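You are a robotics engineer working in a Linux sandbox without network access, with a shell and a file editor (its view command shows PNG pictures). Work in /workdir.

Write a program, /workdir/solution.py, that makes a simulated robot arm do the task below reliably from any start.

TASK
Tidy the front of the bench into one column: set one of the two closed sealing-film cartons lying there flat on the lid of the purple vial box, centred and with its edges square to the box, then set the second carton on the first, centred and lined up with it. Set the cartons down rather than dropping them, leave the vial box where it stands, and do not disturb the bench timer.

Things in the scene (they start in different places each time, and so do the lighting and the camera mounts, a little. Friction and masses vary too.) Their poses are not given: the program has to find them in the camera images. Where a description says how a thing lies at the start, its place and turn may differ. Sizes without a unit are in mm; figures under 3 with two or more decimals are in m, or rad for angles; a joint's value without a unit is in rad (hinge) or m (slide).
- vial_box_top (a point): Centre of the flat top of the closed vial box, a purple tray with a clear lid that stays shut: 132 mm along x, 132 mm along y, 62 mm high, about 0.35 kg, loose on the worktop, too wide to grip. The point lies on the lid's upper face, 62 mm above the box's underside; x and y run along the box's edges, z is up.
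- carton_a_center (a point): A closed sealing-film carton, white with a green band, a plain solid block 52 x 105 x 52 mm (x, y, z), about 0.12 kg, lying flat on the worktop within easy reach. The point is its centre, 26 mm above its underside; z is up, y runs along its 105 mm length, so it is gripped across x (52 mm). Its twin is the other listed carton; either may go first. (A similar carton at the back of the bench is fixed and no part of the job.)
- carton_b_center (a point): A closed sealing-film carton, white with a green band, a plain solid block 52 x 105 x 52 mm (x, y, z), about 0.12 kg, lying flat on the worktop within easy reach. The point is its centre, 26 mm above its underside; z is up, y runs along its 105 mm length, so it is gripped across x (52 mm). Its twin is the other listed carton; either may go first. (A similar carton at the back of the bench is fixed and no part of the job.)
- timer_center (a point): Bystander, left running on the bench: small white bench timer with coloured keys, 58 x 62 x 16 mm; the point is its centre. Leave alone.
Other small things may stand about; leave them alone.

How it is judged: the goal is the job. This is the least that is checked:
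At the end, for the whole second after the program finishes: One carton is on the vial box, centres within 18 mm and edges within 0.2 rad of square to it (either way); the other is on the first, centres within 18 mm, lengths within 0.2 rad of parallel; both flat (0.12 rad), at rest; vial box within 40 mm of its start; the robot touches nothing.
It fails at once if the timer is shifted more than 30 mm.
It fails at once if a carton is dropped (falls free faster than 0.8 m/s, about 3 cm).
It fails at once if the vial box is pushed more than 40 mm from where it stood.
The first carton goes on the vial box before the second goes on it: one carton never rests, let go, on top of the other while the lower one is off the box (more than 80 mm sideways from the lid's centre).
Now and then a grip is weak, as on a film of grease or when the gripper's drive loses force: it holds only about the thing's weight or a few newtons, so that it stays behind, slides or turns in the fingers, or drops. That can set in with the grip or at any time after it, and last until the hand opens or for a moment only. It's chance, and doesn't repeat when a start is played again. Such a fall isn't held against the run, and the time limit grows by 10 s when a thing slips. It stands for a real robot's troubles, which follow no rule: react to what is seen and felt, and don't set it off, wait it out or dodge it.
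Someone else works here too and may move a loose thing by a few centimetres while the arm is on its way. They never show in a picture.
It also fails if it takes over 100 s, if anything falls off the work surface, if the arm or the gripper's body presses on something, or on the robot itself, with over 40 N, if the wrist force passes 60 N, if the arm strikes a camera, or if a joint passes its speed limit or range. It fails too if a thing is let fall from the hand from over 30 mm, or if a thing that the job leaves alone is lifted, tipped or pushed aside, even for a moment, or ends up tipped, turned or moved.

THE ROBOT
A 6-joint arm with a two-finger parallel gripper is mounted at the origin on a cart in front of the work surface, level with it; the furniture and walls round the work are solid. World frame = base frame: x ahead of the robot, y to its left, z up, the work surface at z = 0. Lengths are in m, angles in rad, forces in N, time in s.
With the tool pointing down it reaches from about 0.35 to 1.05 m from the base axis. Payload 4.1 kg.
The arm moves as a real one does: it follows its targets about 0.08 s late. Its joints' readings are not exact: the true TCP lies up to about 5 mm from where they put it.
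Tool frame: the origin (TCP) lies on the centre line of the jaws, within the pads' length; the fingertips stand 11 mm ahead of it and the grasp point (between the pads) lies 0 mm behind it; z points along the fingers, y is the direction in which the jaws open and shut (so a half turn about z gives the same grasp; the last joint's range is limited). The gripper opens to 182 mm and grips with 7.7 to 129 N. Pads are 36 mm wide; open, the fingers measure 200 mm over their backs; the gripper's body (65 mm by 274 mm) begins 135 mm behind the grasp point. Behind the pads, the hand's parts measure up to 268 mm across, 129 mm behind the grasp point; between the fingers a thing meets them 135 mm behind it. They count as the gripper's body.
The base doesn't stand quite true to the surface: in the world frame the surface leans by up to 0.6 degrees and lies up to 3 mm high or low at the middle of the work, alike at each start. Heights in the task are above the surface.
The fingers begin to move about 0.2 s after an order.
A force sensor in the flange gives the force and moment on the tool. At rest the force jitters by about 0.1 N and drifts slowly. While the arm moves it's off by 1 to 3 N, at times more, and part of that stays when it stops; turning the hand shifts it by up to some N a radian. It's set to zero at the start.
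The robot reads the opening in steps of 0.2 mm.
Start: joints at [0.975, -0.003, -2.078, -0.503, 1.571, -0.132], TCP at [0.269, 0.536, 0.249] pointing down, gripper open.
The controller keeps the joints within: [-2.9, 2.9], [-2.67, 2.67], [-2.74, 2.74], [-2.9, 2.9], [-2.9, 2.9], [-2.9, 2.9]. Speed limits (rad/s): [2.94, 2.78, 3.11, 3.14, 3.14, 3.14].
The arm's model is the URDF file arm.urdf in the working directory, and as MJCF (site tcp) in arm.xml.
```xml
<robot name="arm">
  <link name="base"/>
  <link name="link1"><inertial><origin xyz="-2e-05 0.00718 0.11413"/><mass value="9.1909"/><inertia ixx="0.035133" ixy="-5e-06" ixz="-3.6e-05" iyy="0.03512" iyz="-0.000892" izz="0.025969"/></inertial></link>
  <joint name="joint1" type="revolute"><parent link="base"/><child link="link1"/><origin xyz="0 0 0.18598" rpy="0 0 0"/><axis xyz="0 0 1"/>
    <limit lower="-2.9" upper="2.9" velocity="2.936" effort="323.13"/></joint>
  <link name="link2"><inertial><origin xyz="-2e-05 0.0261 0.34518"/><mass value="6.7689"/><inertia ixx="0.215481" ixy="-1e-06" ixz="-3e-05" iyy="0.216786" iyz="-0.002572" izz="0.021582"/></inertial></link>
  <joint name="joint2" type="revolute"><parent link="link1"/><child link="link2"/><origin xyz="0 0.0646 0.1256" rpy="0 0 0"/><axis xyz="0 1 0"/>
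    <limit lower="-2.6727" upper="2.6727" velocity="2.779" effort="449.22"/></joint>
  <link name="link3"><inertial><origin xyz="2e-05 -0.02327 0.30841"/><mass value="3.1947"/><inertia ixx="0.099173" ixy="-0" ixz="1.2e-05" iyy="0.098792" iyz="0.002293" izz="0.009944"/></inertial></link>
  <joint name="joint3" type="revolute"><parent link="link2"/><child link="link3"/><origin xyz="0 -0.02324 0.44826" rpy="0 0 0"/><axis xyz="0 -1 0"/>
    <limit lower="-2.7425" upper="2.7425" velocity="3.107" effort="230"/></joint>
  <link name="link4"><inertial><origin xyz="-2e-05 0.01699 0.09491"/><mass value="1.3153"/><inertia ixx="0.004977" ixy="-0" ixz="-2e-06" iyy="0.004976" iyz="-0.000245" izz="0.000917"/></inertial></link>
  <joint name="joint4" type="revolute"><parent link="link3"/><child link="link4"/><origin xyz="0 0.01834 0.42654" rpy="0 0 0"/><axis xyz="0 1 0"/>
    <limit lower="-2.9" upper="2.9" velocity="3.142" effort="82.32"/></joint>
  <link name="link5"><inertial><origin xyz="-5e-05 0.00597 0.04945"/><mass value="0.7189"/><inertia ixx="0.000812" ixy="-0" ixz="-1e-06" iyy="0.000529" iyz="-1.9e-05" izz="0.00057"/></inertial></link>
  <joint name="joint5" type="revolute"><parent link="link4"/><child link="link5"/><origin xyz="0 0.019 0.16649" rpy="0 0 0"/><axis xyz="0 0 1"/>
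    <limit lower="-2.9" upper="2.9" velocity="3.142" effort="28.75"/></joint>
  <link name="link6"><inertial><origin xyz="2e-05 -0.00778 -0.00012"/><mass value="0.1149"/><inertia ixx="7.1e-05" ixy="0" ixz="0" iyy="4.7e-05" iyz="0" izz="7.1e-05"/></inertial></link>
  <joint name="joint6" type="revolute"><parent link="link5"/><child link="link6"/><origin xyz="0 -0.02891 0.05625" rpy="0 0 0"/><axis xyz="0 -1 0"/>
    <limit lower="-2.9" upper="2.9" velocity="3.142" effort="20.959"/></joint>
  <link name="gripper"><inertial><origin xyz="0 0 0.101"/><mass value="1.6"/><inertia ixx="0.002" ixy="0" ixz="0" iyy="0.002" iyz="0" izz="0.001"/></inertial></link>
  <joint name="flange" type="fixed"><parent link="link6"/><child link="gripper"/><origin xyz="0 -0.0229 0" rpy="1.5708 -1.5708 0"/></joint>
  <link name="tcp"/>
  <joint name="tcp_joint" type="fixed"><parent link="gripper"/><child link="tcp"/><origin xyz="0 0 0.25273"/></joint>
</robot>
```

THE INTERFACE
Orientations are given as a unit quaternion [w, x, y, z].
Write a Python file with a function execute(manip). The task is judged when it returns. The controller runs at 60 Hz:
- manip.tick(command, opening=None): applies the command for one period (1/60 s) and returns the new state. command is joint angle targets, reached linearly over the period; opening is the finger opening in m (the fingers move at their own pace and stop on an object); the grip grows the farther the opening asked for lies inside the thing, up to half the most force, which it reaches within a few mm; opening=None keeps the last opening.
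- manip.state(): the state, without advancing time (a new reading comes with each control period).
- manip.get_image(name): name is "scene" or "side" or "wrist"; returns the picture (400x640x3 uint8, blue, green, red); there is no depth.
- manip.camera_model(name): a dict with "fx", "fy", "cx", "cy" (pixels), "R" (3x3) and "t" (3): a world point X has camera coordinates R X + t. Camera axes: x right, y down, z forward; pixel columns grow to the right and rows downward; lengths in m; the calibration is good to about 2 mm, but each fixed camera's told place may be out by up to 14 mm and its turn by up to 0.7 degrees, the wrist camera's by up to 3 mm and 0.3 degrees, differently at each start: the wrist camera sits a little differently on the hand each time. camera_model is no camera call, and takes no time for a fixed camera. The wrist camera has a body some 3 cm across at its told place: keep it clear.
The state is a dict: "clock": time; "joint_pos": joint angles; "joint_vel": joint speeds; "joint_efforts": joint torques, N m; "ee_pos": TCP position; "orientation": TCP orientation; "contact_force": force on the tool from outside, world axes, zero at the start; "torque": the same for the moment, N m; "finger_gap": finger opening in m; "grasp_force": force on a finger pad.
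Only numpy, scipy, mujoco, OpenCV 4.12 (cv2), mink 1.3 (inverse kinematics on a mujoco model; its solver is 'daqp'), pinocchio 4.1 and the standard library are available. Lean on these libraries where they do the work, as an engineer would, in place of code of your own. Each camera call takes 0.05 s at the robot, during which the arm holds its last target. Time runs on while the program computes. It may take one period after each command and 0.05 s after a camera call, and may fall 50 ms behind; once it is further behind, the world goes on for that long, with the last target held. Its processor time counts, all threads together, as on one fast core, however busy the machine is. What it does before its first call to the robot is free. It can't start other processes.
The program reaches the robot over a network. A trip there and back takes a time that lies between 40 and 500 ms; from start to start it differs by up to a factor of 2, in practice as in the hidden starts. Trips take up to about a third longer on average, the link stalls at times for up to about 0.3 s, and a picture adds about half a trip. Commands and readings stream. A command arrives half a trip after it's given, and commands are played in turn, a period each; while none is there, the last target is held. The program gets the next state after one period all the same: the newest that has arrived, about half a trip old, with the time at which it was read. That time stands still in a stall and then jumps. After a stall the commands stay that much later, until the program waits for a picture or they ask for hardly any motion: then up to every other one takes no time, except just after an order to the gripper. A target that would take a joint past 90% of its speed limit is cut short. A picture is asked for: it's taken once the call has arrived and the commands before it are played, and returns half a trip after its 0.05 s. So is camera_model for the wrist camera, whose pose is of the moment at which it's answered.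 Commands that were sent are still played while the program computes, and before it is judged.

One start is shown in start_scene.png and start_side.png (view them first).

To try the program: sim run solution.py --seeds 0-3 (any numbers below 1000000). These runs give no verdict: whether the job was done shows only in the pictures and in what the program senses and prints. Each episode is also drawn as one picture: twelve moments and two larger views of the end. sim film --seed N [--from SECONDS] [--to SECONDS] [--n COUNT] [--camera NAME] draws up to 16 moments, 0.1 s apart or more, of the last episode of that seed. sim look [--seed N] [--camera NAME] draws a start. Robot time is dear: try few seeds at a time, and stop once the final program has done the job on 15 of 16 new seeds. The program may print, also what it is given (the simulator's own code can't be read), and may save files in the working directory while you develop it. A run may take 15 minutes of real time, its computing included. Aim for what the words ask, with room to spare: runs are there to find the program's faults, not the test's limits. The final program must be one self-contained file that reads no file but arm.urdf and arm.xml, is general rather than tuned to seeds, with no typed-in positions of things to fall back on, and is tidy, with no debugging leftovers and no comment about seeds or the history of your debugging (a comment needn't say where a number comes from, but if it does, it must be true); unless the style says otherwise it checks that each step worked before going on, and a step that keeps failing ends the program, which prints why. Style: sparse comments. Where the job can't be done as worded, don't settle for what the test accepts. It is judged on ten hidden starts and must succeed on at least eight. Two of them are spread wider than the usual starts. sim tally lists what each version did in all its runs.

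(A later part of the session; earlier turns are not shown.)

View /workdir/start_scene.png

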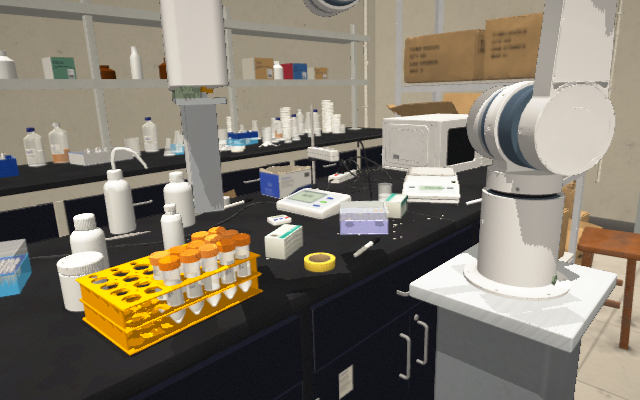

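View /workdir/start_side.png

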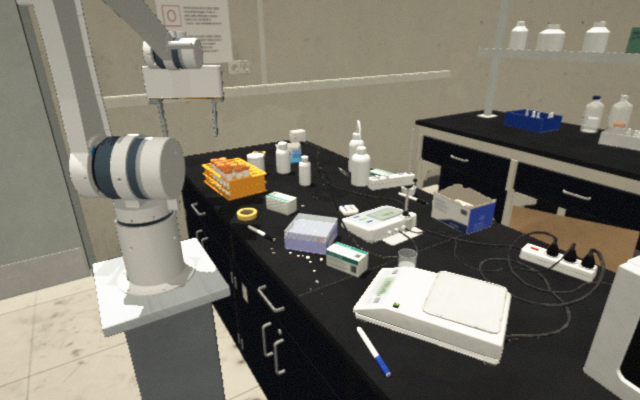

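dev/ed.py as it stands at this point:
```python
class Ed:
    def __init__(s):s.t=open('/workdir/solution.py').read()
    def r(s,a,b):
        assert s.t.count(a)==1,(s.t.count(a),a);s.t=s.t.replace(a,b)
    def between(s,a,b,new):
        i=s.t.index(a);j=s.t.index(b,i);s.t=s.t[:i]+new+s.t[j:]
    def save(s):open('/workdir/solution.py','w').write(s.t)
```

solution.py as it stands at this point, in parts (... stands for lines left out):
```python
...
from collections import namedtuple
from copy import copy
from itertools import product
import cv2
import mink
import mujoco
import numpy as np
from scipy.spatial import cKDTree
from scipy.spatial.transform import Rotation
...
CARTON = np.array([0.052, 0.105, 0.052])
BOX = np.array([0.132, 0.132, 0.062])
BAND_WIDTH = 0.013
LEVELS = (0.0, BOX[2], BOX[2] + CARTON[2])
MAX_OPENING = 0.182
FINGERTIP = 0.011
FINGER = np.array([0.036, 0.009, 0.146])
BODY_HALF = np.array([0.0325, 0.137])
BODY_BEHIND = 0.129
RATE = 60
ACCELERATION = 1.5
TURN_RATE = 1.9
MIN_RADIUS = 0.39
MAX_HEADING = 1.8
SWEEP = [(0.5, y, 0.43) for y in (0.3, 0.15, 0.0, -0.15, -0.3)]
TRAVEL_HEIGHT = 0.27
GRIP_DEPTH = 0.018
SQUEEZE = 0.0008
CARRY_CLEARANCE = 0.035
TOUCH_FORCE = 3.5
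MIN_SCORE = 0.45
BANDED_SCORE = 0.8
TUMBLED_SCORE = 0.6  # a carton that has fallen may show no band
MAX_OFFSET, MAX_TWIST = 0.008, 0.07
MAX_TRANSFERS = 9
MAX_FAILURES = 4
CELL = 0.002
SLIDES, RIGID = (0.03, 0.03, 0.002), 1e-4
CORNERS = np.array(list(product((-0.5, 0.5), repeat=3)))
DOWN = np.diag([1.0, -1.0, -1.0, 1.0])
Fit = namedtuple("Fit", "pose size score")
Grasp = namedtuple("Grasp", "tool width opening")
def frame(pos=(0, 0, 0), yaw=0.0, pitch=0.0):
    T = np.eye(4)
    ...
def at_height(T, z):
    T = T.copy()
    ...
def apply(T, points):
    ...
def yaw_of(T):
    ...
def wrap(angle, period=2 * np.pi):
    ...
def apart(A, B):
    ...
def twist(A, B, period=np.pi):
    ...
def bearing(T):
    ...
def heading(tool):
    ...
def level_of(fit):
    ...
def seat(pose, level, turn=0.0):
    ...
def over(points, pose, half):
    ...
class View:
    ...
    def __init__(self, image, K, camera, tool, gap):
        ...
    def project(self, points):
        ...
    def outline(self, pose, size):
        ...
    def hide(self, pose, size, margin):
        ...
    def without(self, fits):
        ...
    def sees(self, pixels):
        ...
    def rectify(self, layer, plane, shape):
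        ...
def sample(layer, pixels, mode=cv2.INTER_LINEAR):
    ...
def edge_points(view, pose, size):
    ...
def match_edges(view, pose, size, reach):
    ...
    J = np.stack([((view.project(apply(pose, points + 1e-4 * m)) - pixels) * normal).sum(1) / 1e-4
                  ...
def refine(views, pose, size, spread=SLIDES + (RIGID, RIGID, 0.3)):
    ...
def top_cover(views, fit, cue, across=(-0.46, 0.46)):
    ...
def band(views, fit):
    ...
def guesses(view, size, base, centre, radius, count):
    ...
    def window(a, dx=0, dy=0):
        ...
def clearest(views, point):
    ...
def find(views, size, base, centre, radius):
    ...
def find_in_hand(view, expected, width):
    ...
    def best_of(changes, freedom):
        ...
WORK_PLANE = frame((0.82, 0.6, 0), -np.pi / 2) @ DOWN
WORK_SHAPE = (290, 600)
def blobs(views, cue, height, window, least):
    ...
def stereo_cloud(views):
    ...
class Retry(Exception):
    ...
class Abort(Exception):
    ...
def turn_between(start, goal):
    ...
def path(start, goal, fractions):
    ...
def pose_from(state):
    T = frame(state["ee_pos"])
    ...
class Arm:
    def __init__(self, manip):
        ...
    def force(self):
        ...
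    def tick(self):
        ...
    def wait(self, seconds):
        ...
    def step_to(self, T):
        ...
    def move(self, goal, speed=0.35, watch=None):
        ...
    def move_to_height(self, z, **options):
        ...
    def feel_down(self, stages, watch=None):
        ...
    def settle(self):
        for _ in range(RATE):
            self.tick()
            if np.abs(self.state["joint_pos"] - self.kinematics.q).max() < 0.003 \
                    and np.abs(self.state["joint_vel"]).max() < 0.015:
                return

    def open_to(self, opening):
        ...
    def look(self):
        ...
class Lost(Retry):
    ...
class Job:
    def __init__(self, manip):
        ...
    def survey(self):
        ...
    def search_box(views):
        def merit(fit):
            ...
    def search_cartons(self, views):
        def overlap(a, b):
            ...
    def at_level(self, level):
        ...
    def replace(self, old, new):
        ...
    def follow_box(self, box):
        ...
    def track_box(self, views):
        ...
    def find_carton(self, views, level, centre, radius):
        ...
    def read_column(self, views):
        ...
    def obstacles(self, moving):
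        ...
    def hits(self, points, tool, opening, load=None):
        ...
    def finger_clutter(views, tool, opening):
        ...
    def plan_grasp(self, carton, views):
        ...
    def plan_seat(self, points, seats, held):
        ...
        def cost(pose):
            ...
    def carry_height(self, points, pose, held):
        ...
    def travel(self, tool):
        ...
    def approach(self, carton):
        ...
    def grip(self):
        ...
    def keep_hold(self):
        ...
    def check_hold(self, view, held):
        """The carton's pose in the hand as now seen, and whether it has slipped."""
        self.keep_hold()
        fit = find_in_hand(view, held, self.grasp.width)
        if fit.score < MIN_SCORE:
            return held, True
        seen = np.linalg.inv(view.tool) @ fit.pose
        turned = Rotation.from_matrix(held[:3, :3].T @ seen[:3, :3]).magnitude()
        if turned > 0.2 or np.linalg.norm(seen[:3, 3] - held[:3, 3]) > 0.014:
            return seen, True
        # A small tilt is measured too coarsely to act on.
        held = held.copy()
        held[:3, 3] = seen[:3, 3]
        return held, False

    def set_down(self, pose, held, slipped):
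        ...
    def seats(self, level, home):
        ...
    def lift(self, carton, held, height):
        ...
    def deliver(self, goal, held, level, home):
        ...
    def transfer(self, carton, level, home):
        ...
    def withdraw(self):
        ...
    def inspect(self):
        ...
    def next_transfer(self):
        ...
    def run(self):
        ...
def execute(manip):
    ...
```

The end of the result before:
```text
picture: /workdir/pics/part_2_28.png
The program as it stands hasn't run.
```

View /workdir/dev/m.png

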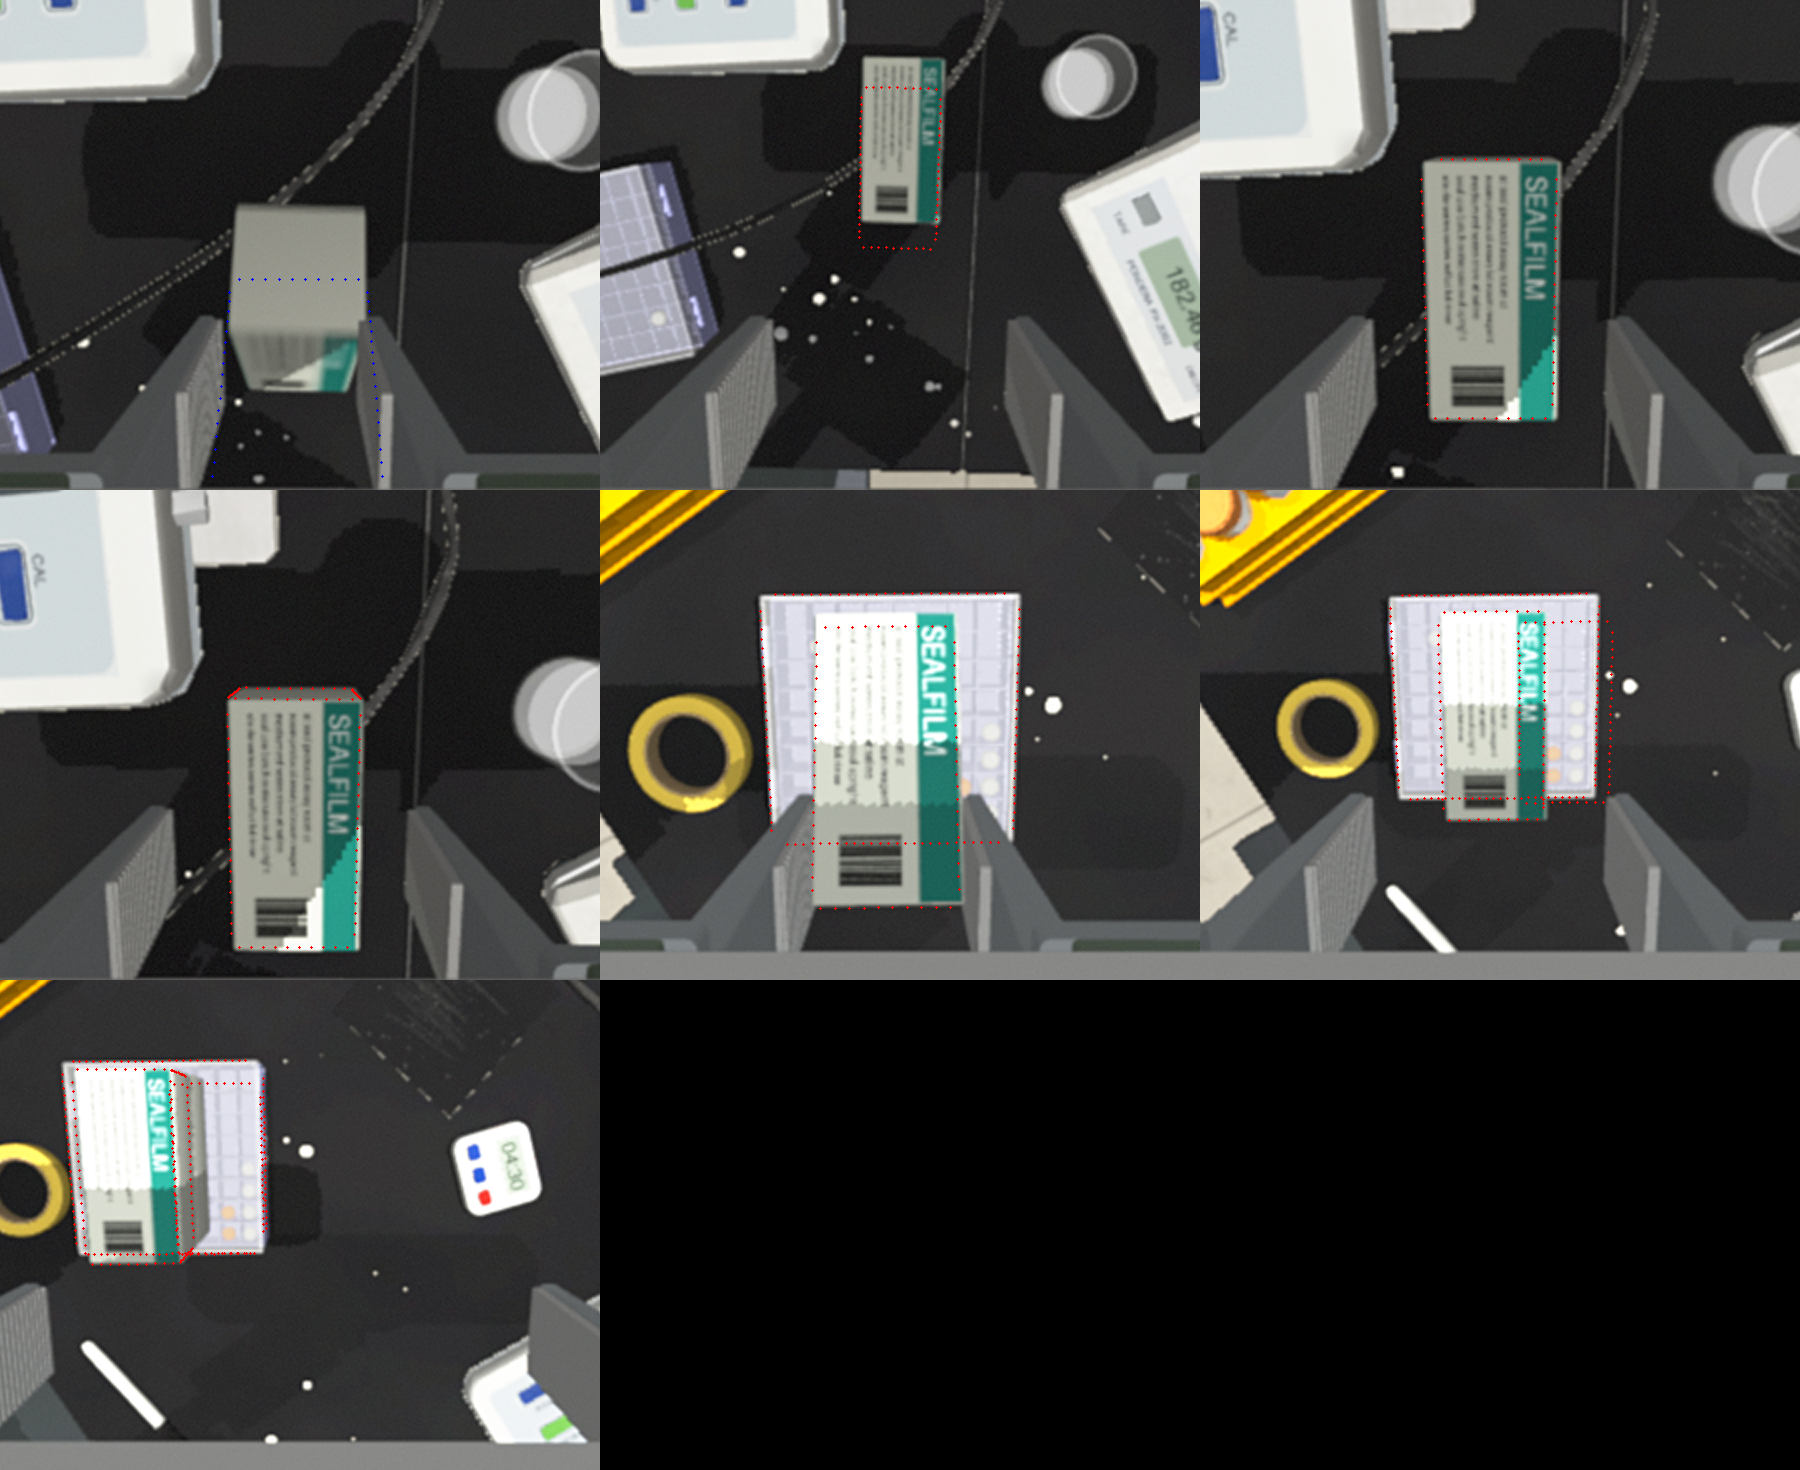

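```bash
cd /workdir; python3 - <<'E'
import sys;sys.path.insert(0,'dev')
from ed import Ed
e=Ed()
e.r('''        self.keep_hold()
        fit = find_in_hand''','''        for _ in range(RATE):
            self.keep_hold()
            if self.arm.state["grasp_force"] > 1:
                break
            self.arm.tick()
        fit = find_in_hand''')
e.save()
E
sed -n '1,/^class Job/p' solution.py; awk 'length>120' solution.py; sim run solution.py --seeds 2000-2007 | grep -v drawn
```

```text
"""Stack the two sealing-film cartons on the vial box, guided by the wrist camera and the force sensor."""
from collections import namedtuple
from copy import copy
from itertools import product

import cv2
import mink
import mujoco
import numpy as np
from scipy.spatial import cKDTree
from scipy.spatial.transform import Rotation

cv2.setNumThreads(1)

CARTON = np.array([0.052, 0.105, 0.052])
BOX = np.array([0.132, 0.132, 0.062])
BAND_WIDTH = 0.013
LEVELS = (0.0, BOX[2], BOX[2] + CARTON[2])

MAX_OPENING = 0.182
FINGERTIP = 0.011
FINGER = np.array([0.036, 0.009, 0.146])
BODY_HALF = np.array([0.0325, 0.137])
BODY_BEHIND = 0.129

RATE = 60
ACCELERATION = 1.5
TURN_RATE = 1.9
MIN_RADIUS = 0.39
MAX_HEADING = 1.8

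SWEEP = [(0.5, y, 0.43) for y in (0.3, 0.15, 0.0, -0.15, -0.3)]
TRAVEL_HEIGHT = 0.27
GRIP_DEPTH = 0.018
SQUEEZE = 0.0008
CARRY_CLEARANCE = 0.035
TOUCH_FORCE = 3.5
MIN_SCORE = 0.45
BANDED_SCORE = 0.8
TUMBLED_SCORE = 0.6  # a carton that has fallen may show no band
MAX_OFFSET, MAX_TWIST = 0.008, 0.07
MAX_TRANSFERS = 9
MAX_FAILURES = 4

CELL = 0.002
SLIDES, RIGID = (0.03, 0.03, 0.002), 1e-4
CORNERS = np.array(list(product((-0.5, 0.5), repeat=3)))
DOWN = np.diag([1.0, -1.0, -1.0, 1.0])

Fit = namedtuple("Fit", "pose size score")
Grasp = namedtuple("Grasp", "tool width opening")


# ---------------------------------------------------------------- geometry

def frame(pos=(0, 0, 0), yaw=0.0, pitch=0.0):
    T = np.eye(4)
    T[:3, :3] = Rotation.from_euler("ZY", [yaw, pitch]).as_matrix()
    T[:3, 3] = pos
    return T


def at_height(T, z):
    T = T.copy()
    T[2, 3] = z
    return T


def apply(T, points):
    return points @ T[:3, :3].T + T[:3, 3]


def yaw_of(T):
    return np.arctan2(-T[0, 1], T[1, 1])


def wrap(angle, period=2 * np.pi):
    return (angle + period / 2) % period - period / 2


def apart(A, B):
    return np.linalg.norm(A[:2, 3] - B[:2, 3])


def twist(A, B, period=np.pi):
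    return abs(wrap(yaw_of(A) - yaw_of(B), period))


def bearing(T):
    return np.arctan2(T[1, 3], T[0, 3])


def heading(tool):
    """How far the camera side of the hand is turned from pointing away from the base."""
    return wrap(yaw_of(tool) + np.pi - bearing(tool))


def level_of(fit):
    """0 on the bench, 1 on the box, 2 on the first carton."""
    return int(np.argmin(np.abs(fit.pose[2, 3] - fit.size[2] / 2 - np.array(LEVELS))))


def seat(pose, level, turn=0.0):
    """Pose of a carton lying flat at this level, centred on and lined up with another pose."""
    return frame((*pose[:2, 3], LEVELS[level] + CARTON[2] / 2), yaw_of(pose) + turn)


def over(points, pose, half):
    """Which points lie above or below the rectangle of these half sizes."""
    local = apply(np.linalg.inv(frame(pose[:3, 3], yaw_of(pose))), points)
    return (np.abs(local[:, :2]) < half).all(1)


# ---------------------------------------------------------------- vision

class View:
    """A wrist picture with its camera pose, colour cues and a mask of what the hand leaves visible."""

    def __init__(self, image, K, camera, tool, gap):
        self.image, self.tool, self.focal = image, tool, K[0, 0]
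        self.eye = camera[:3, 3]
        self.P = K @ np.linalg.inv(camera)[:3]
        self.valid = np.zeros(image.shape[:2], np.uint8)
        self.valid[2:-2, 2:-2] = 1
        self.hide(tool @ frame((0, 0, -0.145)), (0.058, 0.4, 0.02), 0)
        self.clear_of_body = self.valid.copy()
        for side in (-1, 1):
            centre = (0, side * (gap + FINGER[1]) / 2, FINGERTIP - FINGER[2] / 2)
            self.hide(tool @ frame(centre), FINGER, 0.004)

        smooth = cv2.GaussianBlur(image.astype(np.float32), (0, 0), 0.7)
        # The darker part of the picture is black worktop, which serves as the colour reference.
        pixels = smooth[::4, ::4][self.valid[::4, ::4] > 0]
        grey = np.median(pixels[np.argsort(pixels.sum(1))[len(pixels) // 10:len(pixels) // 2]], axis=0)
        b, g, r = cv2.split(cv2.log(smooth * (grey.mean() / grey) + 30))
        self.light = (b + g + r) / 3
        self.tone = cv2.merge([self.light, 1.5 * (b - r)])
        self.teal = np.clip((np.minimum(g, b + 0.1) - r - 0.15) / 0.15, 0, 1)
        self.purple = np.clip((b - g - 0.02) / 0.04, 0, 1) * (r > g - 0.06)
        self.bright = np.clip((self.light - float(np.log(grey.mean() + 30)) - 0.25) / 0.25, 0, 1)
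        self.purple *= self.bright

    def project(self, points):
        h = points @ self.P[:, :3].T + self.P[:, 3]
        return h[..., :2] / h[..., 2:]

    def outline(self, pose, size):
        pixels = self.project(apply(pose, CORNERS * size))
        return cv2.convexHull(np.round(pixels).astype(np.int32))

    def hide(self, pose, size, margin):
        cv2.fillConvexPoly(self.valid, self.outline(pose, np.add(size, 2 * margin)), 0)

    def without(self, fits):
        view = copy(self)
        view.valid = self.valid.copy()
        for fit in fits:
            view.hide(fit.pose, fit.size, 0.003)
        return view

    def sees(self, pixels):
        return sample(self.valid, pixels[None], cv2.INTER_NEAREST)[0] > 0

    def rectify(self, layer, plane, shape):
        """Resample a layer on a plane; cell (row, col) lies at plane @ (col, row, 0) * CELL."""
        H = self.P @ plane[:, [0, 1, 3]] @ np.diag([CELL, CELL, 1])
        return cv2.warpPerspective(layer, H, shape[::-1], flags=cv2.INTER_LINEAR | cv2.WARP_INVERSE_MAP)


def sample(layer, pixels, mode=cv2.INTER_LINEAR):
    return cv2.remap(layer, pixels.astype(np.float32), None, mode)


def edge_points(view, pose, size):
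    """Points, in the block's frame, and directions along the edges that this view can resolve."""
    eye = apply(np.linalg.inv(pose), view.eye)
    # A face seen more obliquely than this is under four pixels wide.
    grazing = 4 * np.linalg.norm(eye) / (view.focal * size.min())
    points, directions = [], []
    for along in range(3):
        i, j = (along + 1) % 3, (along + 2) % 3
        for si, sj in product((-1, 1), repeat=2):
            facing = np.array([si * eye[i] - size[i] / 2, sj * eye[j] - size[j] / 2]) / np.linalg.norm(eye)
            on_outline = facing.min() <= 0 < facing.max()
            if not (facing.min() > grazing or on_outline and (along < 2 or facing.max() > grazing)):
                continue
            p = np.zeros((int(size[along] / 0.005), 3))
            p[:, along] = np.linspace(-0.44, 0.44, len(p)) * size[along]
            p[:, i], p[:, j] = si * size[i] / 2, sj * size[j] / 2
            points.append(p)
            directions.append(np.tile(np.eye(3)[along], (len(p), 1)))
    return np.vstack(points), np.vstack(directions)


def match_edges(view, pose, size, reach):
    """Per visible edge point: pixel offset to the picture's edge, its strength, and the pose Jacobian."""
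    points, directions = edge_points(view, pose, size)
    pixels = view.project(apply(pose, points))
    tangent = view.project(apply(pose, points + 1e-3 * directions)) - pixels
    normal = tangent[:, ::-1] * (1, -1) / np.linalg.norm(tangent, axis=1, keepdims=True)
    steps = np.arange(-reach, reach + 0.1, 0.5)
    line = pixels[:, None] + steps[:, None] * normal[:, None]
    half = 0.75 * normal[:, None]
    contrast = np.linalg.norm(sample(view.tone, line + half) - sample(view.tone, line - half), axis=2)
    best = np.argmax(contrast * np.exp(-0.5 * (steps / (0.7 * reach)) ** 2), axis=1)
    near = contrast ** 4 * (np.abs(steps - steps[best][:, None]) <= 1) + 1e-12
    offset = near @ steps / near.sum(1)
    strength = np.clip((contrast[np.arange(len(best)), best] - 0.03) / 0.09, 0, 1)
    moves = [np.eye(3)[k] for k in range(3)] + [np.cross(np.eye(3)[k], points) for k in range(3)]
    J = np.stack([((view.project(apply(pose, points + 1e-4 * m)) - pixels) * normal).sum(1) / 1e-4
                  for m in moves], axis=1)
    seen = view.sees(pixels)
    return offset[seen], strength[seen], J[seen], len(points)


def refine(views, pose, size, spread=SLIDES + (RIGID, RIGID, 0.3)):
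    """Fit a block's edges to the views; spread says how freely it may shift along and turn about its axes.

    The score is the share of the visible edges that the pictures confirm.
    """
    prior = np.diag(1 / np.square(spread))
    moved = np.zeros(6)
    for reach in (5, 4, 3, 2, 2):
        offsets, strengths, jacobians, counts = zip(*(match_edges(v, pose, size, reach) for v in views))
        offset, strength, J = np.concatenate(offsets), np.concatenate(strengths), np.vstack(jacobians)
        if len(offset) < 0.35 * min(counts):
            return Fit(pose, size, 0.0)
        step = np.zeros(6)
        for _ in range(3):
            weight = 0.2 * strength / (1 + ((offset - J @ step) / (0.4 * reach)) ** 2)
            step = np.linalg.solve((J.T * weight) @ J + prior, J.T @ (weight * offset) - prior @ moved)
        moved += step
        delta = frame(step[:3])
        delta[:3, :3] = Rotation.from_rotvec(step[3:]).as_matrix()
        pose = pose @ delta
    return Fit(pose, size, float(np.mean(strength * np.exp(-0.5 * (offset - J @ step) ** 2))))


def top_cover(views, fit, cue, across=(-0.46, 0.46)):
    """Mean of a colour cue over the visible part of a block's top face, or of a strip along it."""
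    grid = product(np.linspace(*across, 10), np.linspace(-0.46, 0.46, 20), [0.5])
    points = apply(fit.pose, np.array(list(grid)) * fit.size)
    values = []
    for view in views:
        pixels = view.project(points)
        values.append(sample(getattr(view, cue), pixels[None])[0][view.sees(pixels)])
    values = np.concatenate(values)
    return values.mean() if len(values) else 0.0


def band(views, fit):
    """How well the green band lies along one edge of a carton's top, and nowhere else on it."""
    strips = [top_cover(views, fit, "teal", across) for across in ((-0.47, -0.28), (0.28, 0.47))]
    return max(strips) - top_cover(views, fit, "teal", (-0.2, 0.2))


def guesses(view, size, base, centre, radius, count):
    """Poses near a centre at which the block's top face best matches a rectangle of edges."""
    w, l = np.round(size[:2] / CELL).astype(int)
    n = int(radius / CELL)
    half = n + max(w, l) // 2 + 3
    shape = (2 * half + 1,) * 2
    layers = cv2.merge([view.tone, view.bright, view.valid.astype(np.float32)])
    stripe = round(BAND_WIDTH / CELL)

    def window(a, dx=0, dy=0):
        return a[half + dy - n:half + dy + n + 1, half + dx - n:half + dx + n + 1]

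    found = []
    for yaw in np.arange(0, np.pi / 2 if w == l else np.pi, np.pi / 36):
        plane = frame((*centre, base + size[2]), yaw) @ frame((-half * CELL, -half * CELL, 0))
        light, hue, bright, valid = cv2.split(view.rectify(layers, plane, shape))
        valid = cv2.erode((valid > 0.99).astype(np.float32), None)
        gx, gy = (cv2.magnitude(cv2.Sobel(light, -1, *d), cv2.Sobel(hue, -1, *d)) / 4 for d in ((1, 0), (0, 1)))
        ex, ey = (np.where(valid > 0, np.clip((a - 0.5 * b) / 0.35, 0, 1), np.float32(0.3))
                  for a, b in ((gx, gy), (gy, gx)))
        ex, ey = cv2.blur(ex, (1, l)), cv2.blur(ey, (w, 1))
        sides = np.stack([window(ex, dx=-w // 2), window(ex, dx=w // 2),
                          window(ey, dy=-l // 2), window(ey, dy=l // 2)])
        filled = window(cv2.blur(np.maximum(bright, 0.7 * (1 - valid)), (w, l)))
        score = (sides.mean(0) + 0.5 * sides.min(0)) * filled
        if size is CARTON:
            teal = cv2.blur(view.rectify(view.teal, plane, shape) * valid, (stripe, l))
            score += np.maximum(window(teal, dx=(w - stripe) // 2), window(teal, dx=-((w - stripe) // 2)))
        row, col = np.unravel_index(score.argmax(), score.shape)
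        found.append((score[row, col], plane @ frame(((col + half - n) * CELL, (row + half - n) * CELL, -size[2] / 2))))
    kept = []
    for _, pose in sorted(found, key=lambda f: -f[0]):
        if all(apart(pose, k) > 0.008 or twist(pose, k) > 0.2 for k in kept):
            kept.append(pose)
    return kept[:count]


def clearest(views, point):
    """The views that show the surroundings of a point, best first."""
    ring = point + 0.06 * np.vstack([CORNERS * (2, 2, 0), np.eye(3), -np.eye(3)])
    share = [v.sees(v.project(ring)).mean() - np.linalg.norm((v.eye - point)[:2]) for v in views]
    return [views[i] for i in np.argsort(share)[::-1]]


def find(views, size, base, centre, radius):
    """The block of this size, standing at height base near centre, that fits best in edges and colours."""
    views = clearest(views, np.array([*centre, base + size[2]]))[:3]
    fits = []
    for pose in (pose for view in views[:2] for pose in guesses(view, size, base, centre, radius, 4)):
        fit = refine(views, pose, size)
        score = fit.score * min(1.0, 0.3 + top_cover(views, fit, "bright"))
        if size is CARTON:
            score += 0.5 * band(views, fit) - 0.6 * top_cover(views, fit, "purple")
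        fits.append(fit._replace(score=score))
    return max(fits, key=lambda f: f.score)


def find_in_hand(view, expected, width):
    """The held carton, which can only have slid or turned in the plane of the pads."""
    view = copy(view)
    view.valid = view.clear_of_body

    def best_of(changes, freedom):
        spread = (0.01, 0.01, 0.005) + ((freedom, RIGID, 0.01) if width == CARTON[0] else (RIGID, freedom, 0.01))
        starts = (view.tool @ frame((shift, 0, slide), pitch=pitch) @ expected for shift, slide, pitch in changes)
        return max((refine([view], pose, CARTON, spread) for pose in starts), key=lambda f: f.score)

    unmoved = best_of(product((0, -0.003, 0.003), [0], [0]), 0.005)
    if unmoved.score > 0.75:
        return unmoved
    moved = best_of(product([0], (0, 0.01, 0.02), np.linspace(-0.9, 0.9, 13)), 0.1)
    return moved if moved.score > unmoved.score + 0.1 else unmoved


WORK_PLANE = frame((0.82, 0.6, 0), -np.pi / 2) @ DOWN
WORK_SHAPE = (290, 600)


def blobs(views, cue, height, window, least):
    """Places in the work area, strongest first, where the views agree on a colour cue at this height."""
    plane = frame((0, 0, height)) @ WORK_PLANE
    seen = sum(v.rectify(v.valid.astype(np.float32), plane, WORK_SHAPE) for v in views)
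    total = sum(v.rectify((getattr(v, cue) * v.valid).astype(np.float32), plane, WORK_SHAPE) for v in views)
    density = cv2.GaussianBlur(total / np.maximum(seen, 1), (0, 0), window / CELL / 4)
    places = []
    while len(places) < 6:
        _, peak, _, cell = cv2.minMaxLoc(density)
        if peak < least:
            break
        places.append(apply(plane, np.array([*cell, 0]) * CELL)[:2])
        cv2.circle(density, cell, int(window / CELL), 0, -1)
    return places


def stereo_cloud(views):
    """Points that stand proud of the bench, from neighbouring views of a sideways sweep."""
    matcher = cv2.StereoSGBM_create(-8, 80, 5, P1=200, P2=1200, uniquenessRatio=10, disp12MaxDiff=1,
                                    speckleWindowSize=40, speckleRange=2)
    greys = [v.rectify(cv2.cvtColor(v.image, cv2.COLOR_BGR2GRAY), WORK_PLANE, WORK_SHAPE) for v in views]
    cloud = []
    for k in range(len(views) - 1):
        left, right = views[k], views[k + 1]
        shift = matcher.compute(greys[k], greys[k + 1])[::2, ::2] / 16 * CELL
        rows, cols = np.nonzero(shift > 0.003)
        shift = shift[rows, cols, None]
        ground = apply(WORK_PLANE, 2 * CELL * np.c_[cols, rows, 0 * rows])
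        points = ground + (left.eye - ground) * shift / (shift + np.linalg.norm(left.eye - right.eye))
        keep = left.sees(left.project(points)) & right.sees(right.project(points))
        for view in views:
            pixels = view.project(points)
            keep &= ~view.sees(pixels) | (sample(view.bright, pixels[None])[0] > 0.5)
        cloud.append(points[keep])
    # False matches float high and differ from pair to pair, so a high point needs a second pair's word.
    support = [sum(cKDTree(other).query_ball_point(points, 0.008, return_length=True) >= 3 for other in cloud)
               for points in cloud]
    return np.vstack([points[n >= 1 + (points[:, 2] > 0.11)] for points, n in zip(cloud, support)])


# ---------------------------------------------------------------- arm

class Retry(Exception):
    """A step went wrong in a way that another try may put right."""


class Abort(Exception):
    """The job cannot be finished."""


def turn_between(start, goal):
    """The turn about the vertical that keeps the last joint away from its limits."""
    return heading(goal) - heading(start) + bearing(goal) - bearing(start)


def path(start, goal, fractions):
    """Tool poses on the straight line between two poses, bent round the space too close to the base."""
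    turn = turn_between(start, goal)
    tilt = Rotation.from_matrix((frame(yaw=turn) @ start)[:3, :3].T @ goal[:3, :3]).as_rotvec()
    least = min(MIN_RADIUS, np.hypot(*start[:2, 3]), np.hypot(*goal[:2, 3]))
    for s in fractions:
        T = start.copy()
        T[:3, :3] = frame(yaw=s * turn)[:3, :3] @ start[:3, :3] @ Rotation.from_rotvec(s * tilt).as_matrix()
        T[:3, 3] += s * (goal[:3, 3] - start[:3, 3])
        T[:2, 3] *= max(1.0, least / np.hypot(*T[:2, 3]))
        yield T


def pose_from(state):
    T = frame(state["ee_pos"])
    T[:3, :3] = Rotation.from_quat(np.roll(state["orientation"], -1)).as_matrix()
    return T


class Arm:
    def __init__(self, manip):
        model = mujoco.MjModel.from_xml_path("arm.xml")
        self.kinematics = mink.Configuration(model)
        self.task = mink.FrameTask("tcp", "site", position_cost=1.0, orientation_cost=0.3)
        self.limits = [mink.ConfigurationLimit(model, min_distance_from_limits=0.02)]
        self.manip = manip
        self.state = manip.state()
        self.kinematics.update(np.array(self.state["joint_pos"]))
        self.target = pose_from(self.state)
        self.opening = MAX_OPENING

        camera = manip.camera_model("wrist")
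        self.K = np.array([[camera["fx"], 0, camera["cx"]], [0, camera["fy"], camera["cy"]], [0, 0, 1]])
        extrinsic = frame(camera["t"])
        extrinsic[:3, :3] = camera["R"]
        self.mount = np.linalg.inv(extrinsic @ self.target)

    @property
    def force(self):
        return np.array(self.state["contact_force"])

    def tick(self):
        self.state = self.manip.tick(self.kinematics.q, self.opening)

    def wait(self, seconds):
        for _ in range(round(seconds * RATE)):
            self.tick()

    def step_to(self, T):
        self.task.set_target(mink.SE3.from_matrix(T))
        for _ in range(2):
            velocity = mink.solve_ik(self.kinematics, [self.task], 1.0, "daqp", damping=1e-6, limits=self.limits)
            self.kinematics.integrate_inplace(velocity, 1.0)
        if np.linalg.norm(self.task.compute_error(self.kinematics)[:3]) > 0.01:
            raise Abort(f"the arm cannot reach {np.round(T[:3, 3], 3)}")
        self.target = T
        self.tick()

    def move(self, goal, speed=0.35, watch=None):
        """Go smoothly to a pose at a peak speed; watch is called each period and may raise."""
        distance = np.linalg.norm(goal[:3, 3] - self.target[:3, 3])
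        angle = max(abs(turn_between(self.target, goal)), abs(heading(goal) - heading(self.target)),
                    Rotation.from_matrix(self.target[:3, :3].T @ goal[:3, :3]).magnitude())
        duration = max(1.875 * distance / speed, np.sqrt(5.8 * distance / ACCELERATION),
                       1.875 * angle / TURN_RATE, np.sqrt(angle), 0.1)
        u = np.linspace(0, 1, int(duration * RATE) + 2)[1:]
        for T in path(self.target, goal, u ** 3 * (10 - 15 * u + 6 * u ** 2)):
            self.step_to(T)
            if watch:
                watch()

    def move_to_height(self, z, **options):
        self.move(at_height(self.target, z), **options)

    def feel_down(self, stages, watch=None):
        """Lower through (height, speed) stages; stop and return True if something bears on the hand."""
        self.settle()
        readings = []
        for _ in range(6):
            self.tick()
            readings.append(self.force[2])
        limit = np.mean(readings) + TOUCH_FORCE
        sag = self.state["ee_pos"][2] - self.target[2, 3]
        clock, pressed = None, 0
        for z, speed in stages:
            while self.target[2, 3] > z:
                # Hold still while the link stalls or a touch is being confirmed.
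                step = 0 if pressed or self.state["clock"] == clock else speed / RATE
                clock = self.state["clock"]
                self.step_to(at_height(self.target, self.target[2, 3] - step))
                if watch:
                    watch()
                pressed = pressed + 1 if self.force[2] > limit else 0
                if pressed == 4:
                    self.move_to_height(self.state["ee_pos"][2] - sag)
                    return True
        return False

    def settle(self):
        for _ in range(RATE):
            self.tick()
            if np.abs(self.state["joint_pos"] - self.kinematics.q).max() < 0.003 \
                    and np.abs(self.state["joint_vel"]).max() < 0.015:
                return

    def open_to(self, opening):
        self.opening = opening
        for _ in range(3 * RATE):
            self.tick()
            if abs(self.state["finger_gap"] - opening) < 0.003:
                return
        raise Abort("the fingers did not reach their opening")

    def look(self):
        self.settle()
        image = self.manip.get_image("wrist")
        self.tick()
        tool = pose_from(self.state)
        return View(image, self.K, tool @ self.mount, tool, self.state["finger_gap"])


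# ---------------------------------------------------------------- job

class Lost(Retry):
    """A carton is not where it was thought to be."""


class Job:
seed 2000: ran (49.43 s, 1.56 s of it while the program computed)
  peaks (forces smoothed over 0.04 s; joint_speed as a share of its limit): {'wrist_N': 14.05, 'joint_speed': 0.46}; upsets: ['carton_a was moved 18 mm at 13.0 s']
  printed:
    Column built: first carton 1.1 mm and 0.002 rad off the box, second 1.7 mm and 0.012 rad off the first
seed 2001: ran (52.65 s, 1.66 s of it while the program computed)
  peaks (forces smoothed over 0.04 s; joint_speed as a share of its limit): {'wrist_N': 16.95, 'joint_speed': 0.61}
  printed:
    Column built: first carton 4.2 mm and 0.003 rad off the box, second 3.2 mm and 0.004 rad off the first
seed 2002: ran (54.17 s, 1.48 s of it while the program computed)
  peaks (forces smoothed over 0.04 s; joint_speed as a share of its limit): {'wrist_N': 13.38, 'joint_speed': 0.58}
  printed:
    Column built: first carton 3.6 mm and 0.009 rad off the box, second 3.4 mm and 0.009 rad off the first
seed 2003: ran (48.76 s, 1.66 s of it while the program computed)
  peaks (forces smoothed over 0.04 s; joint_speed as a share of its limit): {'wrist_N': 20.13, 'joint_speed': 0.46}
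  printed:
    Column built: first carton 0.8 mm and 0.001 rad off the box, second 0.9 mm and 0.016 rad off the first
seed 2004: ran (50.52 s, 1.73 s of it while the program computed)
  peaks (forces smoothed over 0.04 s; joint_speed as a share of its limit): {'wrist_N': 11.33, 'joint_speed': 0.62}; upsets: ['carton_a was moved 35 mm at 11.9 s']
  printed:
    Column built: first carton 2.1 mm and 0.001 rad off the box, second 2.3 mm and 0.008 rad off the first
seed 2005: ran (72.81 s, 1.59 s of it while the program computed)
  peaks (forces smoothed over 0.04 s; joint_speed as a share of its limit): {'wrist_N': 13.94, 'joint_speed': 0.6}; upsets: ['carton_a was moved 27 mm at 41.3 s']
  printed:
    20.6 s: the carton slipped out as it was lifted
    50.8 s: the carton slipped out as it was lifted
    Column built: first carton 0.5 mm and 0.007 rad off the box, second 1.6 mm and 0.006 rad off the first
seed 2006: ran (50.58 s, 1.72 s of it while the program computed)
  peaks (forces smoothed over 0.04 s; joint_speed as a share of its limit): {'wrist_N': 13.07, 'joint_speed': 0.62}; upsets: ['carton_a was moved 24 mm at 11.4 s']
  printed:
    Column built: first carton 2.4 mm and 0.001 rad off the box, second 3.3 mm and 0.004 rad off the first
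seed 2007: ran (50.18 s, 1.72 s of it while the program computed)
  peaks (forces smoothed over 0.04 s; joint_speed as a share of its limit): {'wrist_N': 10.7, 'joint_speed': 0.51}; upsets: ['carton_a was moved 34 mm at 11.8 s']
  printed:
    Column built: first carton 2.3 mm and 0.002 rad off the box, second 3.0 mm and 0.014 rad off the first
8 run
```

```bash
cd /workdir; python3 - <<'E'
import sys;sys.path.insert(0,'dev')
from ed import Ed
e=Ed()
e.between("    def wait(self","    def step_to","")
e.r("WORK_PLANE = frame((0.82","# A grid over all of the bench that the sweep sees, with its rows along the sweep.\nWORK_PLANE = frame((0.82")
e.r('"""A carton is not where it was thought to be."""','"""The bench is not as it was thought to be and needs a new survey."""')
e.save()
E
grep -n "wait(" solution.py; sim run solution.py --seeds 2005,3000-3007 | grep -v -e drawn -e printed
```

```text
seed 2005: ran (52.81 s, 1.72 s of it while the program computed)
  peaks (forces smoothed over 0.04 s; joint_speed as a share of its limit): {'wrist_N': 14.91, 'joint_speed': 0.57}; upsets: ['carton_a was moved 27 mm at 32.7 s']
    Column built: first carton 2.9 mm and 0.004 rad off the box, second 3.7 mm and 0.005 rad off the first
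seed 3000: ran (52.07 s, 1.59 s of it while the program computed)
  peaks (forces smoothed over 0.04 s; joint_speed as a share of its limit): {'wrist_N': 14.36, 'joint_speed': 0.56}; upsets: ['carton_a was moved 17 mm at 24.4 s']
    Column built: first carton 1.5 mm and 0.001 rad off the box, second 3.9 mm and 0.000 rad off the first
seed 3001: ran (49.24 s, 1.72 s of it while the program computed)
  peaks (forces smoothed over 0.04 s; joint_speed as a share of its limit): {'wrist_N': 11.32, 'joint_speed': 0.47}
    Column built: first carton 1.0 mm and 0.001 rad off the box, second 2.5 mm and 0.018 rad off the first
seed 3002: ran (50.73 s, 1.78 s of it while the program computed)
  peaks (forces smoothed over 0.04 s; joint_speed as a share of its limit): {'wrist_N': 15.28, 'joint_speed': 0.47}
    Column built: first carton 2.7 mm and 0.005 rad off the box, second 4.2 mm and 0.001 rad off the first
seed 3003: ran (57.62 s, 1.48 s of it while the program computed)
  peaks (forces smoothed over 0.04 s; joint_speed as a share of its limit): {'wrist_N': 12.38, 'joint_speed': 0.47}
    39.6 s: the carton slipped out as it was lifted
    Column built: first carton 2.0 mm and 0.008 rad off the box, second 1.9 mm and 0.003 rad off the first
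seed 3004: ran (49.92 s, 1.65 s of it while the program computed)
  peaks (forces smoothed over 0.04 s; joint_speed as a share of its limit): {'wrist_N': 13.34, 'joint_speed': 0.49}
    Column built: first carton 3.2 mm and 0.002 rad off the box, second 3.2 mm and 0.021 rad off the first
seed 3005: ran (53.06 s, 1.53 s of it while the program computed)
  peaks (forces smoothed over 0.04 s; joint_speed as a share of its limit): {'wrist_N': 14.03, 'joint_speed': 0.6}; upsets: ['carton_a was moved 35 mm at 32.5 s']
    Column built: first carton 3.1 mm and 0.003 rad off the box, second 3.7 mm and 0.006 rad off the first
seed 3006: ran (52.68 s, 1.7 s of it while the program computed)
  peaks (forces smoothed over 0.04 s; joint_speed as a share of its limit): {'wrist_N': 14.37, 'joint_speed': 0.51}; upsets: ['carton_a was moved 27 mm at 12.1 s']
    Column built: first carton 1.7 mm and 0.001 rad off the box, second 1.0 mm and 0.002 rad off the first
seed 3007: ran (50.9 s, 1.56 s of it while the program computed)
  peaks (forces smoothed over 0.04 s; joint_speed as a share of its limit): {'wrist_N': 15.41, 'joint_speed': 0.43}; upsets: ['carton_a was moved 22 mm at 12.2 s']
    Column built: first carton 1.2 mm and 0.007 rad off the box, second 1.3 mm and 0.003 rad off the first
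9 run
```

```bash
cd /workdir; sim run solution.py --seeds 3008-3015 | grep -v -e drawn -e printed; sim tally | tail -4; python3 - <<'E'
import cv2,glob,numpy as np
I=[]
for s in range(3000,3016):
    im=cv2.imread(sorted(glob.glob(f'pics/film_*_{s}.png'))[-1])
    c=cv2.resize(im[820:1000,790:1030],None,fx=1.9,fy=1.9,interpolation=cv2.INTER_CUBIC);cv2.putText(c,str(s),(5,20),0,.7,(0,255,255),2);I.append(c)
cv2.imwrite('dev/m.png',np.vstack([np.hstack(I[i:i+4]) for i in range(0,16,4)]))
E
```

View /workdir/dev/m.png

```text
seed 3008: ran (55.83 s, 1.62 s of it while the program computed)
  peaks (forces smoothed over 0.04 s; joint_speed as a share of its limit): {'wrist_N': 14.09, 'joint_speed': 0.61}; upsets: ['carton_a was moved 26 mm at 14.9 s']
    Column built: first carton 3.1 mm and 0.001 rad off the box, second 1.5 mm and 0.005 rad off the first
seed 3009: ran (50.81 s, 1.72 s of it while the program computed)
  peaks (forces smoothed over 0.04 s; joint_speed as a share of its limit): {'wrist_N': 13.17, 'joint_speed': 0.52}; upsets: ['carton_a was moved 21 mm at 12.2 s']
    Column built: first carton 2.8 mm and 0.004 rad off the box, second 1.4 mm and 0.001 rad off the first
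seed 3010: ran (62.69 s, 1.59 s of it while the program computed)
  peaks (forces smoothed over 0.04 s; joint_speed as a share of its limit): {'wrist_N': 13.79, 'joint_speed': 0.6}; upsets: ['carton_a was moved 18 mm at 10.3 s']
    36.8 s: the carton slipped out as it was lifted
    44.4 s: the carton slipped out as it was lifted
    Column built: first carton 0.8 mm and 0.011 rad off the box, second 1.4 mm and 0.004 rad off the first
seed 3011: ran (66.98 s, 1.49 s of it while the program computed)
  peaks (forces smoothed over 0.04 s; joint_speed as a share of its limit): {'wrist_N': 19.9, 'joint_speed': 0.6}; upsets: ['carton_a was moved 27 mm at 11.6 s']
    21.9 s: the carton slipped out as it was lifted
    Column built: first carton 4.9 mm and 0.003 rad off the box, second 1.8 mm and 0.001 rad off the first
seed 3012: ran (47.66 s, 1.43 s of it while the program computed)
  peaks (forces smoothed over 0.04 s; joint_speed as a share of its limit): {'wrist_N': 11.42, 'joint_speed': 0.44}
    Column built: first carton 1.7 mm and 0.003 rad off the box, second 1.3 mm and 0.001 rad off the first
seed 3013: ran (51.47 s, 1.67 s of it while the program computed)
  peaks (forces smoothed over 0.04 s; joint_speed as a share of its limit): {'wrist_N': 9.8, 'joint_speed': 0.6}
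    Column built: first carton 0.9 mm and 0.001 rad off the box, second 1.8 mm and 0.006 rad off the first
seed 3014: ran (57.37 s, 1.62 s of it while the program computed)
  peaks (forces smoothed over 0.04 s; joint_speed as a share of its limit): {'wrist_N': 10.18, 'joint_speed': 0.47}; upsets: ['carton_a was moved 22 mm at 10.6 s']
    19.3 s: the carton slipped out as it was lifted
    Column built: first carton 1.1 mm and 0.001 rad off the box, second 2.7 mm and 0.002 rad off the first
seed 3015: ran (50.0 s, 1.58 s of it while the program computed)
  peaks (forces smoothed over 0.04 s; joint_speed as a share of its limit): {'wrist_N': 12.93, 'joint_speed': 0.46}; upsets: ['carton_a was moved 17 mm at 11.2 s']
    Column built: first carton 2.2 mm and 0.003 rad off the box, second 4.1 mm and 0.002 rad off the first
8 run
version 9, solution.py: 8 runs, on seeds 1000-1007; peak wrist force 21 N, highest fall 0 mm, largest shift of a thing to be left alone 1 mm
version 10, dev/dbg.py: 3 runs, on seeds 26,28-29; peak wrist force 16 N, highest fall 17 mm, largest shift of a thing to be left alone 0 mm
version 11, solution.py: 8 runs, on seeds 2000-2007; peak wrist force 20 N, highest fall 0 mm, largest shift of a thing to be left alone 0 mm
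version 12, solution.py as it stands: 17 runs, on seeds 2005,3000-3015; peak wrist force 20 N, highest fall 0 mm, largest shift of a thing to be left alone 0 mm
```

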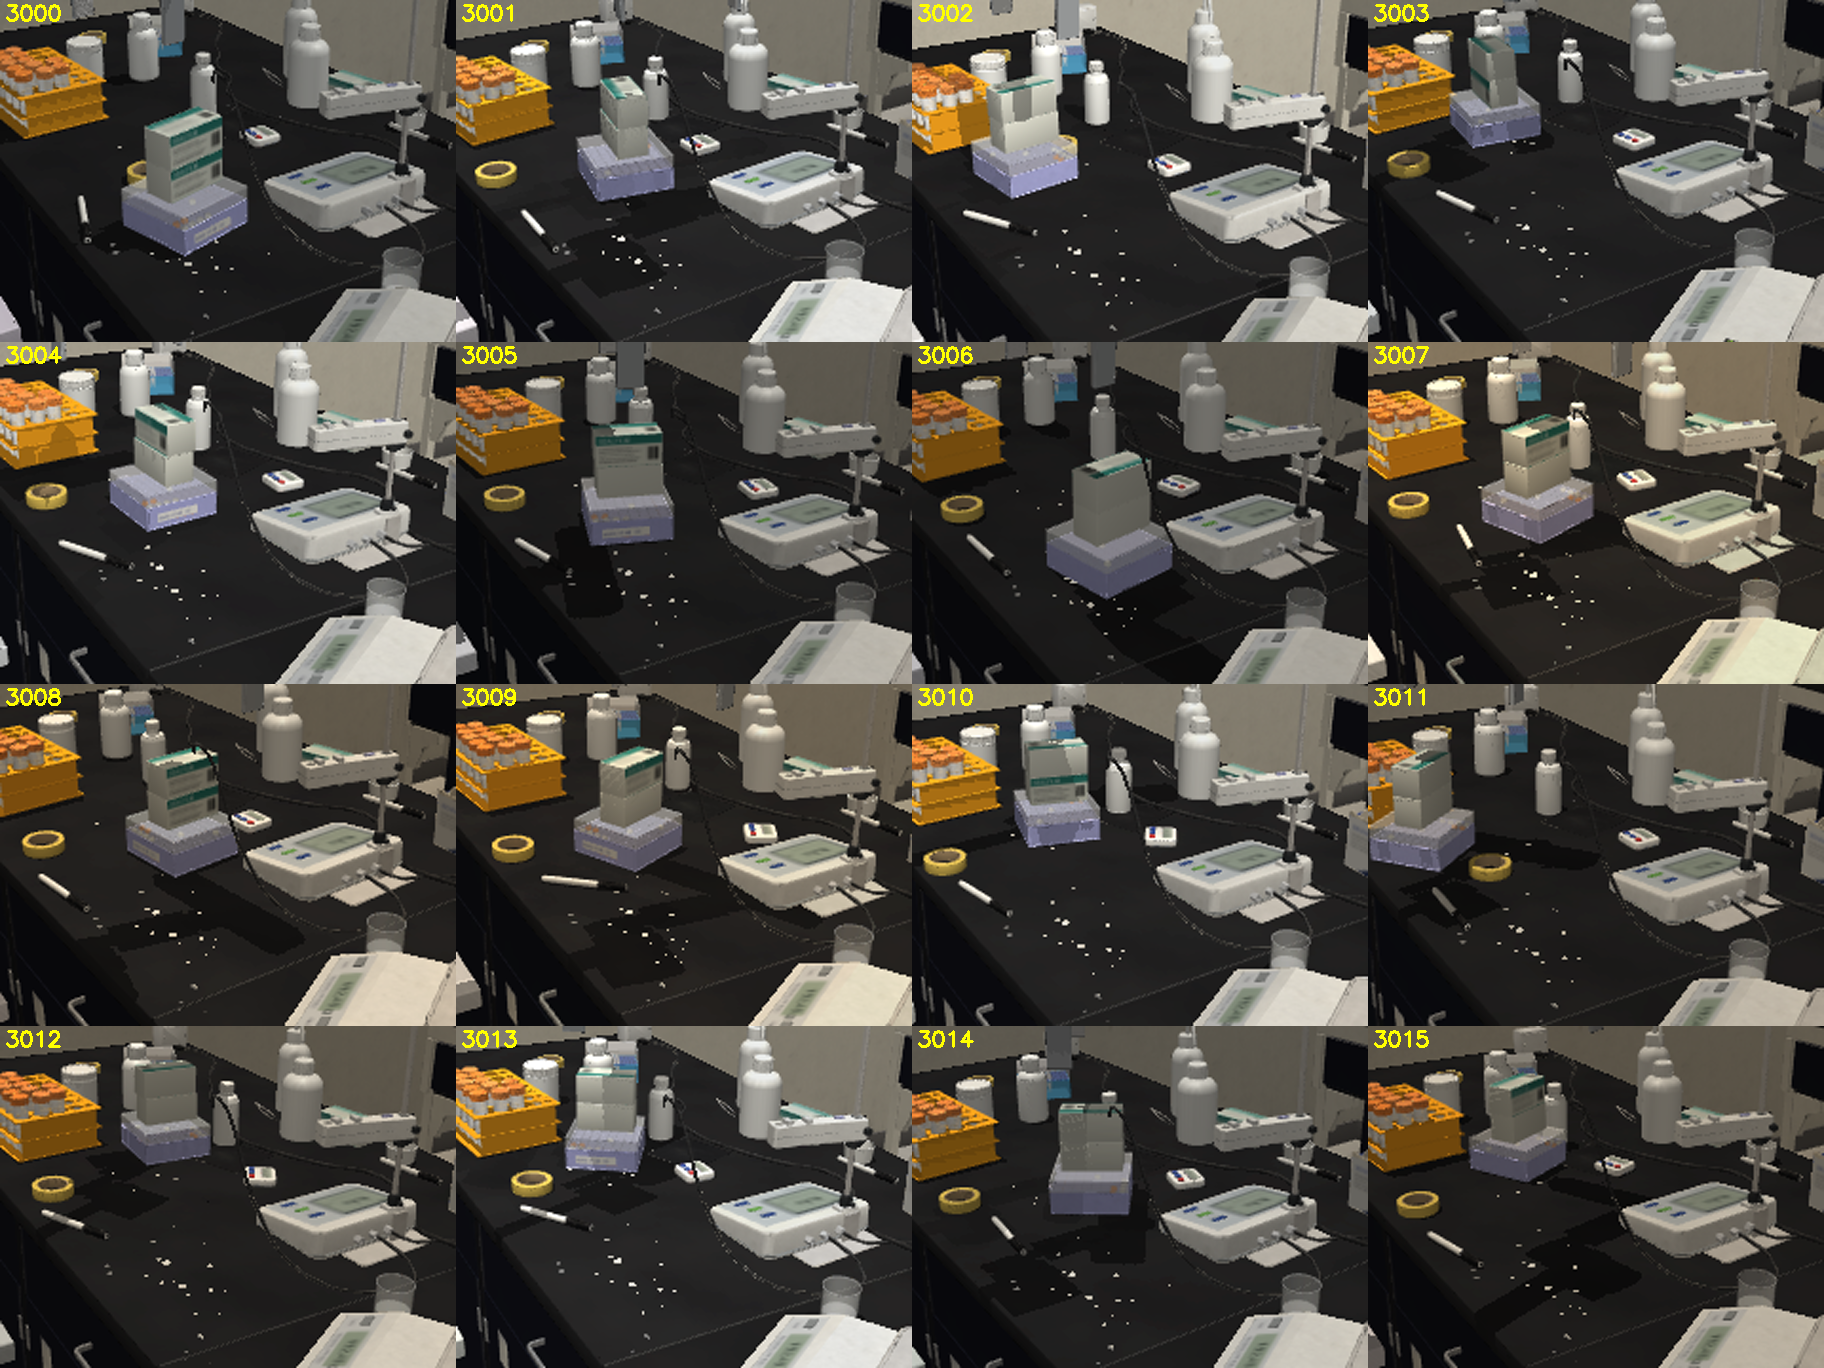

